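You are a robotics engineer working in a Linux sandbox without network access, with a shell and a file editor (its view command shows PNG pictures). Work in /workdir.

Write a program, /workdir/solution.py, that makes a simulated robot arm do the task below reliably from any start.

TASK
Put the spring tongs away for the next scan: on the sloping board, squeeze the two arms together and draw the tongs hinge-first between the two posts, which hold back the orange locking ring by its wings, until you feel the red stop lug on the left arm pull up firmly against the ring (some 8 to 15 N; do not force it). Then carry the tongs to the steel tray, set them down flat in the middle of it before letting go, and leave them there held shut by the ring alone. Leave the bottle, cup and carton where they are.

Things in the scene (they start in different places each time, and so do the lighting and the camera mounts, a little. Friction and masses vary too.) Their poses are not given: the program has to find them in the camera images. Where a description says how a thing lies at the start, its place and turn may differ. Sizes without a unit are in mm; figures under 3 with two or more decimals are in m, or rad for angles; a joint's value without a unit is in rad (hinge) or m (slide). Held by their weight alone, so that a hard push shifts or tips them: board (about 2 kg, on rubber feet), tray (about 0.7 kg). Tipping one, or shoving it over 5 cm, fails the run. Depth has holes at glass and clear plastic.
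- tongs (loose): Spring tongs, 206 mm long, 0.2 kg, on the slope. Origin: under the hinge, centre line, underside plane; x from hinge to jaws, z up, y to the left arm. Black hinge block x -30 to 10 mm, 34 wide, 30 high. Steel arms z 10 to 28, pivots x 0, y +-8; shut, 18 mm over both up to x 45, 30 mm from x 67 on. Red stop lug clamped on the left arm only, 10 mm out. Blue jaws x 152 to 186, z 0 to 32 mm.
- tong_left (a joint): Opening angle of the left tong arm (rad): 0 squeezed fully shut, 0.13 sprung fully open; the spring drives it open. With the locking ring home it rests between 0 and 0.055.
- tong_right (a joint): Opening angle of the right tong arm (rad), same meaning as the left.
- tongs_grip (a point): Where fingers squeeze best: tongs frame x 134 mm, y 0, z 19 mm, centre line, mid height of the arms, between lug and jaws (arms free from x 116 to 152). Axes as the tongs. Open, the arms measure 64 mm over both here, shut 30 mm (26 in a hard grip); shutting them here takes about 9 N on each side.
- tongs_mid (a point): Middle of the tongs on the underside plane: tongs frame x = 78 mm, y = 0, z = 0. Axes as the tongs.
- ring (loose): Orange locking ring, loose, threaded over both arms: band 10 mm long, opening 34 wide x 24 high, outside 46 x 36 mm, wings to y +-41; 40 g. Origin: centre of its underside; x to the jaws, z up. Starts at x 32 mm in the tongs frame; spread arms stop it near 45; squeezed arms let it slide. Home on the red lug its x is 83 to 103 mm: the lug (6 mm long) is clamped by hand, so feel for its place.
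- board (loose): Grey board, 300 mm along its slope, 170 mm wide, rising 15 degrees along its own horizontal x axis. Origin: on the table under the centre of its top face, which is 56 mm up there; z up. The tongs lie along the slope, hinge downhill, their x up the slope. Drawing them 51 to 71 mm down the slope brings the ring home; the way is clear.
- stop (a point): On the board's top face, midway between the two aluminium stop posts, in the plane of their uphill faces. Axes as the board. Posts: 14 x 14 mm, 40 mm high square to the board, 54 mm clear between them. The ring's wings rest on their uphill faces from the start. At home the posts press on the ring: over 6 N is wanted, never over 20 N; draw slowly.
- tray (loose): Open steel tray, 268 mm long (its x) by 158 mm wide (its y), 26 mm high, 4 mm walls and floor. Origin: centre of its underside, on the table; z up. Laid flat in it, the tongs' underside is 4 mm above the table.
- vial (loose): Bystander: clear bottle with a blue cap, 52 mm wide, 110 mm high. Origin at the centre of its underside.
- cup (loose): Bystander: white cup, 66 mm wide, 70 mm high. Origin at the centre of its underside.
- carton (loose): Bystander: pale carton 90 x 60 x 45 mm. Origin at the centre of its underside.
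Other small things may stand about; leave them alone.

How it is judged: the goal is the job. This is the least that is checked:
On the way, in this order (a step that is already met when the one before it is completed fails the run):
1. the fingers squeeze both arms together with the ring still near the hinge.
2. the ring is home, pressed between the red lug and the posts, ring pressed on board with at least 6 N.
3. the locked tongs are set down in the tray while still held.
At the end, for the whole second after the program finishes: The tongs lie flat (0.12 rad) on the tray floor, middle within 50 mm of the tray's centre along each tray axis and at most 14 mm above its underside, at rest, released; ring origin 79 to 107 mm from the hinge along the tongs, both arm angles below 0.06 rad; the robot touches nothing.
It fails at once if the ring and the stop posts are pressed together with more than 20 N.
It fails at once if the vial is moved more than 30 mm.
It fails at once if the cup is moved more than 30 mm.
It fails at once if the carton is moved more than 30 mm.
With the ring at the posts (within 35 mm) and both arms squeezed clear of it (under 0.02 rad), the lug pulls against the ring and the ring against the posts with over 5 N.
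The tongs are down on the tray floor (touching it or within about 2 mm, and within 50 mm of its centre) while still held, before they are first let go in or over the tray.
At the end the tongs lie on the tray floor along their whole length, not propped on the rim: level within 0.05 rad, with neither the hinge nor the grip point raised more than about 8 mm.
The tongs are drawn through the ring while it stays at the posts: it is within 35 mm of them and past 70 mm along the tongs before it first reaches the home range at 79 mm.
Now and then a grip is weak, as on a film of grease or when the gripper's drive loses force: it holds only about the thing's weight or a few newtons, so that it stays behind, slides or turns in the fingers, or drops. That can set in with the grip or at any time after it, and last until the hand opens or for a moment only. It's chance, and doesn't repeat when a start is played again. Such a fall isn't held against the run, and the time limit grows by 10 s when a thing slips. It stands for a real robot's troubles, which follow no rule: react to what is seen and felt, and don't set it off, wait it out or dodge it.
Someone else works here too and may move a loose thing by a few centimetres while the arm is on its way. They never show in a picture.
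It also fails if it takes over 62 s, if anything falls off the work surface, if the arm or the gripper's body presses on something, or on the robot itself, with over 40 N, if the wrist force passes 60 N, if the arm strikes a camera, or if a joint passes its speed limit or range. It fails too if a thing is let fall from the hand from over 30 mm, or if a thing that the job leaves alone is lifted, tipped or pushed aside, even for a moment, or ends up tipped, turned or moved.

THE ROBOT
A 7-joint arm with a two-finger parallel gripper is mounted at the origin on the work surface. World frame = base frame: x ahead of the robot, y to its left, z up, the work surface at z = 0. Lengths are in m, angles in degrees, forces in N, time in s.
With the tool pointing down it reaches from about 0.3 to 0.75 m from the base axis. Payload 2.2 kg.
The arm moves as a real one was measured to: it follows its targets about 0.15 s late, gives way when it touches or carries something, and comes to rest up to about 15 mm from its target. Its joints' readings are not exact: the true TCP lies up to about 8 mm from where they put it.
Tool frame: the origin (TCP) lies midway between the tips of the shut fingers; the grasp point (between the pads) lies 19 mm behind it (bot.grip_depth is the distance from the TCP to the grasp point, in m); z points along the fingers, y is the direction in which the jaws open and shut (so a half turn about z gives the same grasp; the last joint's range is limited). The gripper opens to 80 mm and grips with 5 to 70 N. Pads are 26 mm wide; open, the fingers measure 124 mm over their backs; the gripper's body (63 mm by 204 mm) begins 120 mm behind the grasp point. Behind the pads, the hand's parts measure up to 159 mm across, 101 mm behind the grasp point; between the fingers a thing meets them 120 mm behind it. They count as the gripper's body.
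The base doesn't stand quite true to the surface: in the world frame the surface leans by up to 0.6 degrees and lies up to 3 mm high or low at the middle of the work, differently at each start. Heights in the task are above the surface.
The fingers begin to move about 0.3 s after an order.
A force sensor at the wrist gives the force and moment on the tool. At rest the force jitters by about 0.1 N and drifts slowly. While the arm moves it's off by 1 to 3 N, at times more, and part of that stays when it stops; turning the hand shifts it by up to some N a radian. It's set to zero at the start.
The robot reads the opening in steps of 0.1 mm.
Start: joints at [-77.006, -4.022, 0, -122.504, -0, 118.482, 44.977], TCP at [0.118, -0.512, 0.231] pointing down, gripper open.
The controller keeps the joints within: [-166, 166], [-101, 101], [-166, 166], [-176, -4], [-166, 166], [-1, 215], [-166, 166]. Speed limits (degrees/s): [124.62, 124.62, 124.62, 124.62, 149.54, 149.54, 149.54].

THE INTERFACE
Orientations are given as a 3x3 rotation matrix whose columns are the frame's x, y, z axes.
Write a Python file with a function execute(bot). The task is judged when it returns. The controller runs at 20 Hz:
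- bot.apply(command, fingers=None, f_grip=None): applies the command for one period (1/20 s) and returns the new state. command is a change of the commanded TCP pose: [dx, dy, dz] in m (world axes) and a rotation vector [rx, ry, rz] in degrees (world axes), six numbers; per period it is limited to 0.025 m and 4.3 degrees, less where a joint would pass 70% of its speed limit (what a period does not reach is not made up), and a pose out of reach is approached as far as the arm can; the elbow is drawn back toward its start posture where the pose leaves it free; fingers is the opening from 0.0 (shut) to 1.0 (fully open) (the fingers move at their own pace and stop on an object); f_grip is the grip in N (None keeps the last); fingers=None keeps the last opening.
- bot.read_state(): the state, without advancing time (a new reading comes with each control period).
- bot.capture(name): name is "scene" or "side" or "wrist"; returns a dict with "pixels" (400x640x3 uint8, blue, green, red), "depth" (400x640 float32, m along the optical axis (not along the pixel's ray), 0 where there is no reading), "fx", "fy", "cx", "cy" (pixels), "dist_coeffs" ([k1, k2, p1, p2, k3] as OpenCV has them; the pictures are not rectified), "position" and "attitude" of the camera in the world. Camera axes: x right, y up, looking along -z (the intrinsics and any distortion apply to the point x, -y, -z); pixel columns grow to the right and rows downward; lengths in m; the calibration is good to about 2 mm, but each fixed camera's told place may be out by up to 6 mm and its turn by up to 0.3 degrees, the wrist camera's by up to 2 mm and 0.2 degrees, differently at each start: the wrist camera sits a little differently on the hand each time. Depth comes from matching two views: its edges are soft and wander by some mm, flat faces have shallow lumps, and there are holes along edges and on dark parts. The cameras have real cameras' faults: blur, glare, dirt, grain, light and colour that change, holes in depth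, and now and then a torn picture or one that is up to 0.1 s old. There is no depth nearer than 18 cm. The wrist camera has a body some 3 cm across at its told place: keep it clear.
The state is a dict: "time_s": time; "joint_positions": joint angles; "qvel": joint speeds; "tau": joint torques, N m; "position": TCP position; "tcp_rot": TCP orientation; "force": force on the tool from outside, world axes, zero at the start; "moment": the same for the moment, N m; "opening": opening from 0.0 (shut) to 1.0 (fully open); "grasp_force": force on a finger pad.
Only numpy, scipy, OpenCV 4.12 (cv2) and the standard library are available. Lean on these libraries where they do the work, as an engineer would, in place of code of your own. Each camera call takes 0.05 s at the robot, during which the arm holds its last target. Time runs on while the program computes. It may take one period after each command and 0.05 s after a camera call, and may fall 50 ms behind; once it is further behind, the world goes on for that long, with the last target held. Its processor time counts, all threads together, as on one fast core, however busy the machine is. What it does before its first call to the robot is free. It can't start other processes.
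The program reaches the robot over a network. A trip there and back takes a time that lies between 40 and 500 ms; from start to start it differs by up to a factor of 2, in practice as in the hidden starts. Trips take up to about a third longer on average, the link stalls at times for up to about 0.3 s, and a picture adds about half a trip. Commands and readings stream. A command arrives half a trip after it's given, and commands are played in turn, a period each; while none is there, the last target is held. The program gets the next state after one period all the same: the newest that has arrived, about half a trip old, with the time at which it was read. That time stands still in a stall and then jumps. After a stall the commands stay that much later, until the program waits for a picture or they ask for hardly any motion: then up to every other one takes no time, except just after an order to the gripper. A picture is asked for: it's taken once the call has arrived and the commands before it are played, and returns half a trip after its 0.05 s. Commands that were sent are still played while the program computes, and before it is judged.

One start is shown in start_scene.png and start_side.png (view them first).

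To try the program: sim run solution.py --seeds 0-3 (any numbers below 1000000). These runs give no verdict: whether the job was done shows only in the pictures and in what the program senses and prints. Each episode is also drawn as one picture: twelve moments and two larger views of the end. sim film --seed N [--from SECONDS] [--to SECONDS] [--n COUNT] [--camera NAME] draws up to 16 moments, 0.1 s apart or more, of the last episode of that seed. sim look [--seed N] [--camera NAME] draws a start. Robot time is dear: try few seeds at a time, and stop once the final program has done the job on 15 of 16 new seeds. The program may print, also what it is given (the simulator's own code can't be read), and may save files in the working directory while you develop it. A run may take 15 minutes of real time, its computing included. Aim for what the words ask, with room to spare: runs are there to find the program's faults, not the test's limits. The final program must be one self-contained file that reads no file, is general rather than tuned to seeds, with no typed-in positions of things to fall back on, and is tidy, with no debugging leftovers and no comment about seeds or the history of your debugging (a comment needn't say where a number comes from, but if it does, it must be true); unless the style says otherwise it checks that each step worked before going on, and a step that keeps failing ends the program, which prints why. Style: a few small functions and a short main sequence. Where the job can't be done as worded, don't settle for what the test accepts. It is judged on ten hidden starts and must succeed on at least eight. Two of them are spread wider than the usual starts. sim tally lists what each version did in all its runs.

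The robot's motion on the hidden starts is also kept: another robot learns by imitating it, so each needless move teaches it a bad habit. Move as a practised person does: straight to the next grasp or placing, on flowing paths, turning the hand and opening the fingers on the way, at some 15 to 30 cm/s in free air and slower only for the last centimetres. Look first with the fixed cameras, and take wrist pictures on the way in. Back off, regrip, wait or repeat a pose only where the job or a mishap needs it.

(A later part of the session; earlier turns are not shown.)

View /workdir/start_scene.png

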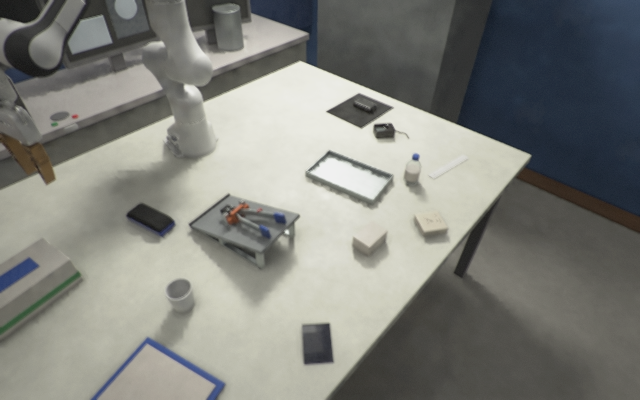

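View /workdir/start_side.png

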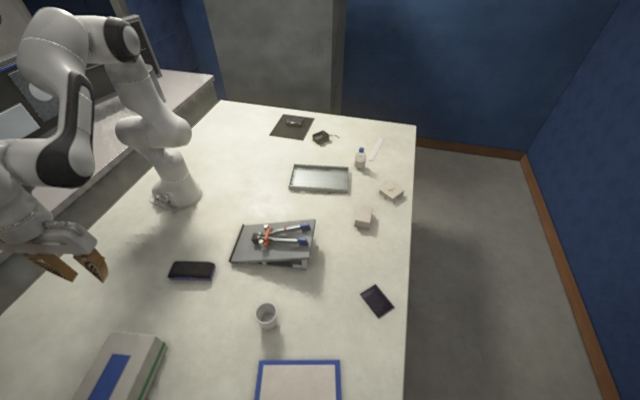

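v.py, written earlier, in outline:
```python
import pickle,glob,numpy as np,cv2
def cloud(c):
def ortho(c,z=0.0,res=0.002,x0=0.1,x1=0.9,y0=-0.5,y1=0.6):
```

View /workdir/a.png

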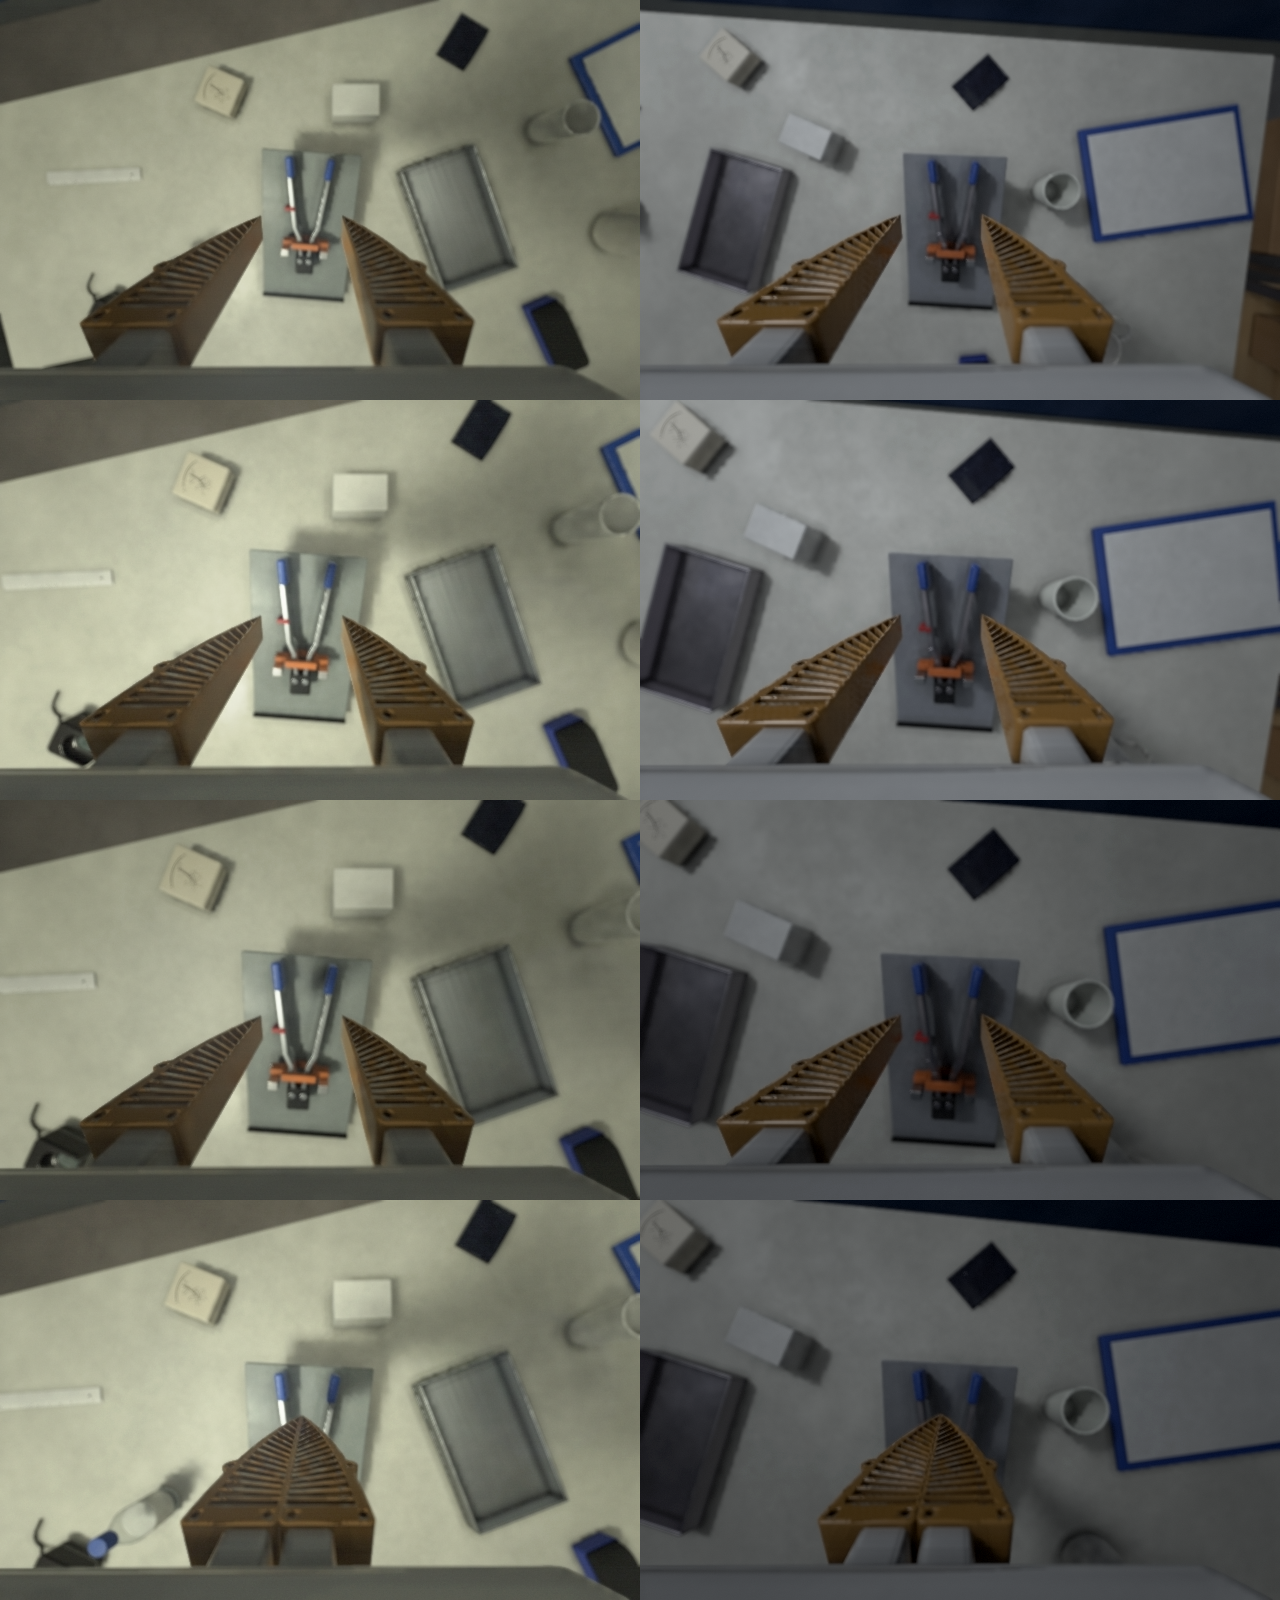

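```bash
cd /workdir; cat > v5.py <<'E'
from v import *
from scipy.spatial.transform import Rotation as Rot
np.set_printoptions(precision=2,suppress=True,linewidth=200)
rows=[]
for f in sorted(glob.glob('data/ex1*')):
    d=pickle.load(open(f,'rb')); W=[p for p in d['pics'] if p[0]=='wrist']
    c=W[4][3]; s=W[4][2]; P=(cloud(c)-s['position'])@s['tcp_rot']
    print((s['tcp_rot'].T@c['attitude']).round(4).tolist())
    sl=np.s_[140:350,230:390]
    z=-P[...,2]; im=cv2.applyColorMap(np.clip((z+0.075)/0.06*255,0,255).astype(np.uint8),cv2.COLORMAP_TURBO); im[c['depth']==0]=0
    px=np.clip(c['pixels']*(150/np.median(c['pixels'])),0,255).astype(np.uint8)
    rows.append(np.hstack([cv2.resize(px[sl],None,fx=4,fy=4,interpolation=cv2.INTER_CUBIC),cv2.resize(im[sl],None,fx=4,fy=4,interpolation=cv2.INTER_NEAREST)]))
    R=Rot.from_matrix(d['log'][0][3]['tcp_rot'])
    for i,l in enumerate(d['log']):
        R=Rot.from_rotvec(l[0][3:],degrees=True)*R
        if i%20==0: print(i,(Rot.from_matrix(l[3]['tcp_rot'])*R.inv()).as_rotvec(degrees=True),l[3]['moment'],l[3]['joint_positions'])
cv2.imwrite('a.png',np.vstack(rows))
E
python3 v5.py
```

View /workdir/a.png

```text
[[-0.0011, 0.9623, 0.2719], [1.0, 0.0008, 0.0011], [0.0008, 0.2719, -0.9623]]
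0 [ 0.  0. -0.] [-0.  0. -0.] [ -77.01   -3.76   -0.   -122.46    0.    118.49   44.98]
20 [ 2.88  2.63 -7.27] [-0.1   0.09  0.  ] [ -73.7    -9.18    2.9  -128.62    0.65  118.49   44.98]
40 [ 1.34  2.98 -9.44] [0.12 0.38 0.01] [ -42.51  -30.41   23.   -147.86   12.97  127.05   53.78]
60 [ 0.23  0.46 -0.7 ] [0.08 0.64 0.04] [ -25.52   -3.37   35.85 -125.06   -5.01  135.64   71.09]
80 [0.19 0.2  0.94] [-0.01  0.69  0.02] [ -14.23   -0.31   25.71 -122.4    -7.53  135.64   71.96]
100 [0.14 1.27 0.89] [-0.02  0.63  0.02] [  -5.25    5.94   16.26 -122.39  -10.62  140.4    73.93]
120 [-0.29  1.04  0.88] [0.   0.66 0.01] [  -0.23    5.94   11.23 -122.35  -10.62  140.62   73.97]
140 [0.07 1.29 0.85] [-0.01  0.65  0.01] [   2.56    9.18    7.95 -122.35  -10.74  143.76   74.  ]
160 [-0.34  1.05  0.9 ] [0.   0.66 0.01] [   5.5     9.19    5.   -122.35  -10.74  143.98   74.  ]
180 [-0.59  1.24  1.03] [0.01 0.64 0.01] [   7.34    9.19    3.4  -122.66  -10.74  144.07   74.15]
200 [-0.4   1.4   0.92] [0.01 0.65 0.01] [   9.13    6.84    2.38 -126.95  -10.74  145.8    75.33]
220 [-0.3   1.37  0.85] [0.02 0.65 0.02] [  10.14    5.69    1.66 -128.85  -10.74  146.57   75.82]
240 [-0.35  1.34  0.84] [0.01 0.65 0.01] [  10.69    5.69    1.1  -128.85  -10.74  146.59   75.82]
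260 [-0.21  0.53  0.4 ] [0.01 0.68 0.01] [  10.81    5.69    0.5  -128.29  -10.74  146.87   75.82]
280 [-0.03 -0.86 -0.35] [0.02 0.7  0.01] [  10.81    7.84   -0.25 -124.75  -10.74  146.87   75.82]
300 [-0.   -1.14 -0.52] [0.03 0.73 0.01] [  10.81    8.48   -0.43 -123.82  -10.74  146.86   75.82]
320 [-0.   -1.17 -0.39] [0.   0.75 0.  ] [  10.96    8.55   -0.45 -123.73  -10.74  146.86   75.82]
340 [-0.01 -1.25  0.92] [0.02 0.73 0.01] [  12.3     9.5    -0.45 -122.44  -10.74  146.6    75.82]
360 [-0.05 -1.21  1.13] [-0.01  0.72  0.  ] [  12.6     9.7    -0.51 -122.15  -10.74  146.47   75.82]
380 [-0.14 -1.21  0.75] [0.02 0.72 0.01] [  12.71    9.7    -1.01 -122.15  -10.74  146.45   75.82]
400 [-0.38 -1.11 -0.38] [0.03 0.72 0.01] [  12.71    9.7    -2.15 -122.23  -10.74  146.38   75.82]
420 [-0.38 -1.09 -0.42] [0.05 0.72 0.01] [  12.7     9.7    -2.18 -122.24  -10.74  146.38   75.82]
440 [-0.38 -1.09 -0.43] [0.04 0.72 0.01] [  12.69    9.7    -2.18 -122.24  -10.74  146.38   75.82]
460 [-0.38 -1.09 -0.44] [0.05 0.73 0.01] [  12.69    9.7    -2.18 -122.24  -10.74  146.38   75.82]
480 [-0.38 -1.09 -0.44] [0.04 0.72 0.01] [  12.68    9.7    -2.18 -122.24  -10.74  146.38   75.82]
[[-0.001, 0.9624, 0.2717], [1.0, 0.0008, 0.0005], [0.0003, 0.2717, -0.9624]]
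0 [ 0.  0. -0.] [ 0. -0.  0.] [ -77.01   -3.76    0.   -122.46   -0.    118.49   44.98]
20 [ 2.17  2.76 -9.56] [-0.06  0.08 -0.02] [ -73.72   -4.94    2.64 -124.31    0.6   118.79   43.08]
40 [  1.29   2.87 -13.56] [ 0.07  0.39 -0.  ] [ -54.83   -6.77   12.71 -129.44    7.84  130.     25.2 ]
60 [ 0.92  0.58 -2.65] [-0.12  0.54  0.01] [ -41.46    8.79   15.99 -113.87    8.19  134.      8.79]
80 [ 0.2   0.46 -0.84] [-0.14  0.59 -0.  ] [ -37.64    9.86   12.57 -112.49    8.19  134.      7.24]
100 [ 0.39  1.01 -0.62] [-0.14  0.61 -0.  ] [ -33.78   15.4     9.54 -112.44    8.19  139.01    7.12]
120 [ 0.09  1.02 -0.58] [-0.14  0.57 -0.  ] [ -32.27   15.4     7.94 -112.31    8.43  139.03    6.89]
140 [ 0.18  1.1  -0.52] [-0.14  0.57 -0.  ] [ -31.01   18.44    7.16 -112.3     8.7   141.99    6.72]
160 [ 0.15  1.02 -0.54] [-0.14  0.58  0.  ] [ -30.37   18.44    6.48 -112.29    9.06  142.07    6.48]
180 [ 0.31  1.09 -0.48] [-0.15  0.57 -0.  ] [ -30.22   18.44    5.9  -112.51    9.68  142.07    5.59]
200 [ 0.33  1.25 -0.42] [-0.15  0.57 -0.01] [ -30.22   16.7     4.87 -116.3    11.12  143.75    3.36]
220 [ 0.32  1.2  -0.4 ] [-0.14  0.57 -0.  ] [ -30.32   15.75    4.58 -117.99   11.72  144.46    2.44]
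240 [ 0.33  1.18 -0.41] [-0.15  0.56  0.  ] [ -30.32   15.75    4.56 -117.99   11.77  144.46    2.39]
260 [-0.01  0.51  0.05] [-0.14  0.59 -0.  ] [ -29.83   15.7     4.56 -117.39   11.77  144.57    2.39]
280 [-0.49 -0.84  0.96] [-0.13  0.6   0.01] [ -28.79   17.4     4.56 -114.27   11.77  144.57    2.45]
300 [-0.51 -1.15  0.87] [-0.13  0.63 -0.  ] [ -28.56   17.94    4.56 -113.4    11.77  144.57    2.76]
320 [-0.46 -1.14  0.89] [-0.13  0.63  0.01] [ -28.4    17.94    4.56 -113.4    11.77  144.57    2.91]
340 [-0.04 -0.89  0.95] [-0.14  0.63 -0.  ] [ -27.17   17.94    4.56 -113.63   11.77  144.57    4.12]
360 [ 0.03 -0.82  0.96] [-0.15  0.62 -0.01] [ -27.02   17.94    4.56 -113.69   11.77  144.57    4.27]
380 [-0.05 -0.79  0.71] [-0.14  0.63 -0.  ] [ -27.01   17.94    4.29 -113.69   11.77  144.57    4.27]
400 [-0.32 -1.01 -0.28] [-0.13  0.64  0.  ] [ -27.52   17.94    3.78 -113.37   11.77  144.57    4.27]
420 [-0.33 -1.02 -0.3 ] [-0.13  0.64  0.  ] [ -27.54   17.94    3.78 -113.36   11.77  144.57    4.27]
440 [-0.33 -1.02 -0.31] [-0.12  0.62 -0.  ] [ -27.55   17.94    3.78 -113.36   11.77  144.57    4.27]
460 [-0.33 -1.02 -0.32] [-0.13  0.64  0.01] [ -27.55   17.94    3.78 -113.36   11.77  144.57    4.27]
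480 [-0.33 -1.01 -0.32] [-0.12  0.63 -0.  ] [ -27.56   17.94    3.78 -113.36   11.77  144.57    4.27]
```

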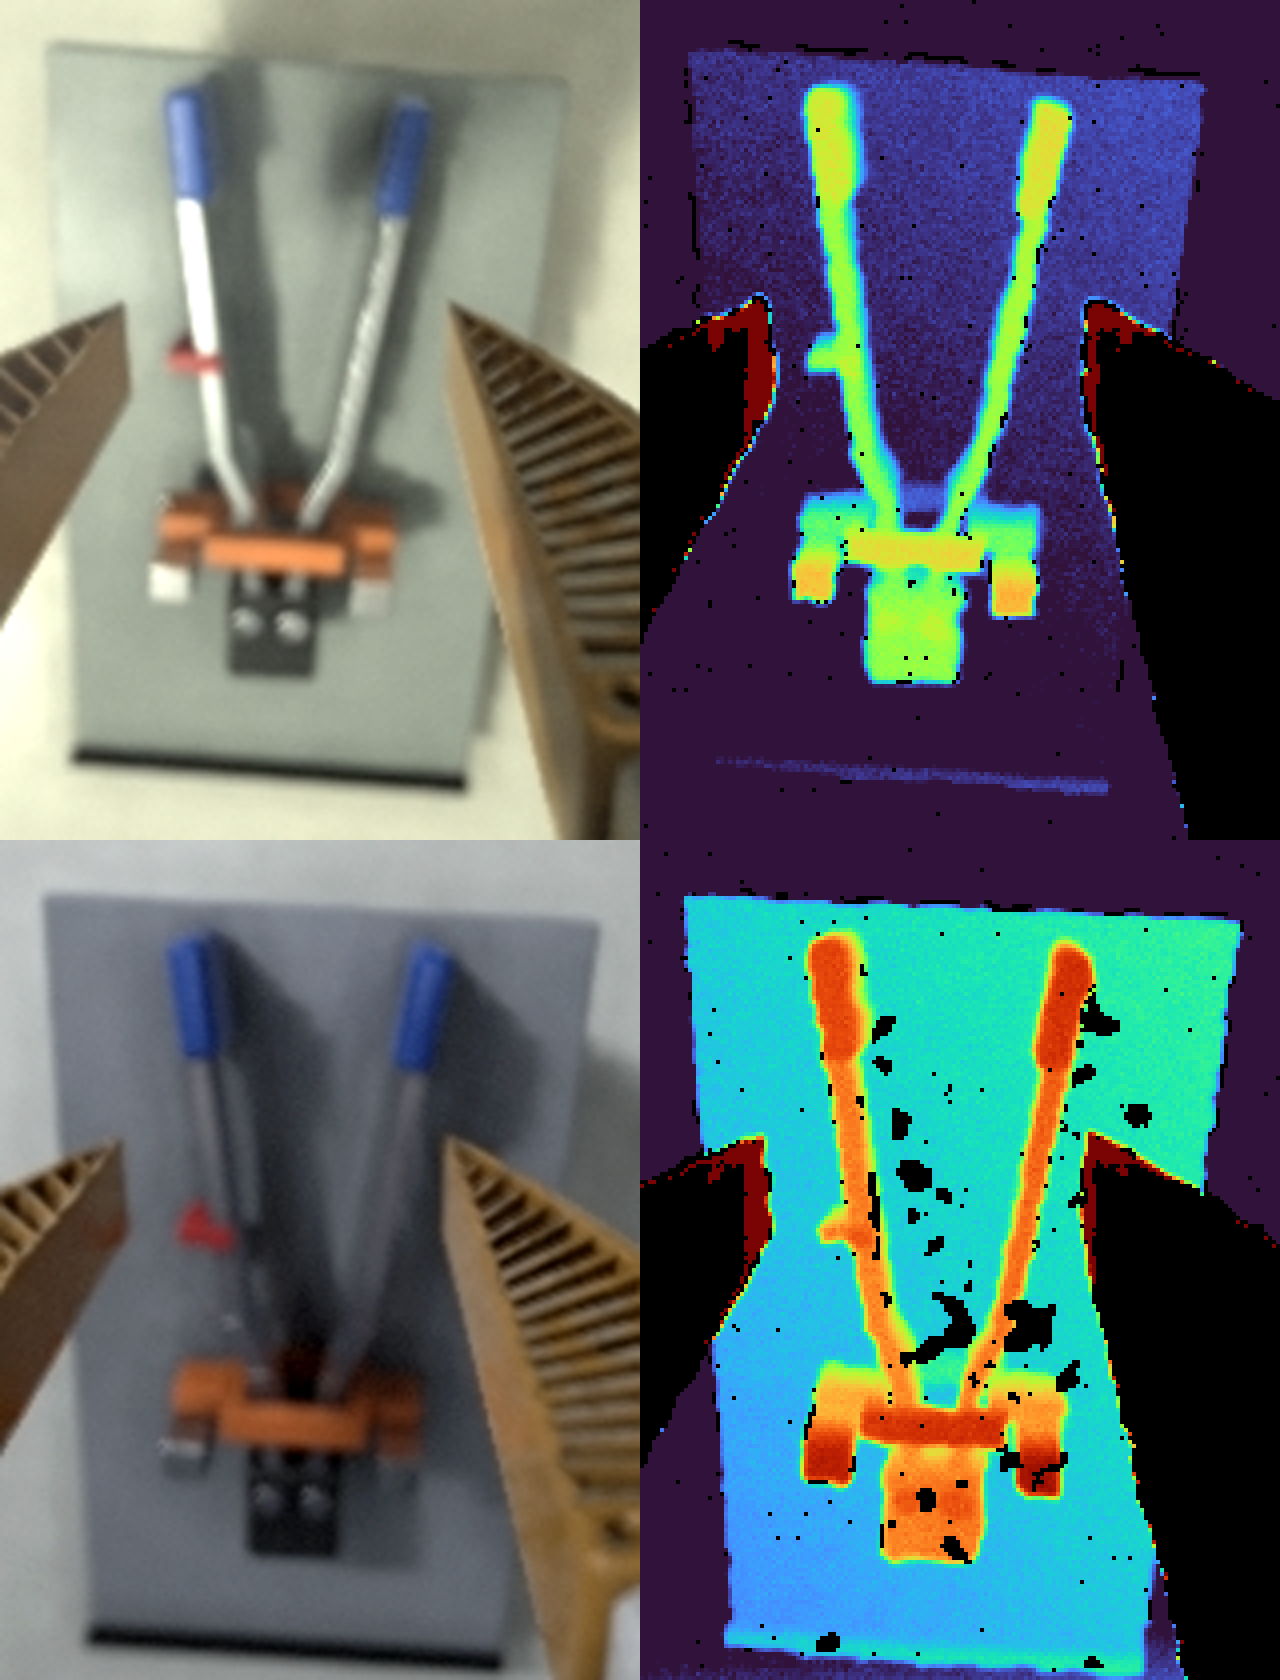

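```bash
cd /workdir; cat > v6.py <<'E'
from v import *
np.set_printoptions(precision=2,suppress=True,linewidth=200)
def sc(c):
    P=cloud(c); im=cv2.GaussianBlur(c['pixels'].astype(np.float32),(0,0),0.8)
    w=np.median(im[(abs(P[...,2])<0.025)&(c['depth']>0)],0); im/=w
    s=im.sum(-1)+0.15
    o=(im[...,2]-im[...,0])/s; g=(im[...,1]-im[...,0])/(im[...,2]-im[...,0]+1e-3)
    out=np.clip(im*140,0,255).astype(np.uint8)//2
    out[o>0.1]=(0,90,130);out[o>0.15]=(0,160,255); out[(o>0.12)&(g<0.12)]=(0,0,255); out[o<-0.1]=(130,60,0);out[o<-0.15]=(255,120,0)
    return out
D=[pickle.load(open(f,'rb')) for f in sorted(glob.glob('data/p*.pkl'))]
r=[np.hstack([sc(d[n])[100:330,130:420] for d in D[i:i+3]]) for n in ('scene','side') for i in (0,3)]
W=[]
for f in sorted(glob.glob('data/ex1*')):
    d=pickle.load(open(f,'rb')); w=[p for p in d['pics'] if p[0]=='wrist']
    W.append(sc(w[3][3])[120:350,170:460])
W.append(sc(w[6][3])[120:350,170:460])
cv2.imwrite('a.png',cv2.resize(np.vstack(r+[np.hstack(W)]),None,fx=1.5,fy=1.5,interpolation=cv2.INTER_NEAREST))
E
python3 v6.py
```

View /workdir/a.png

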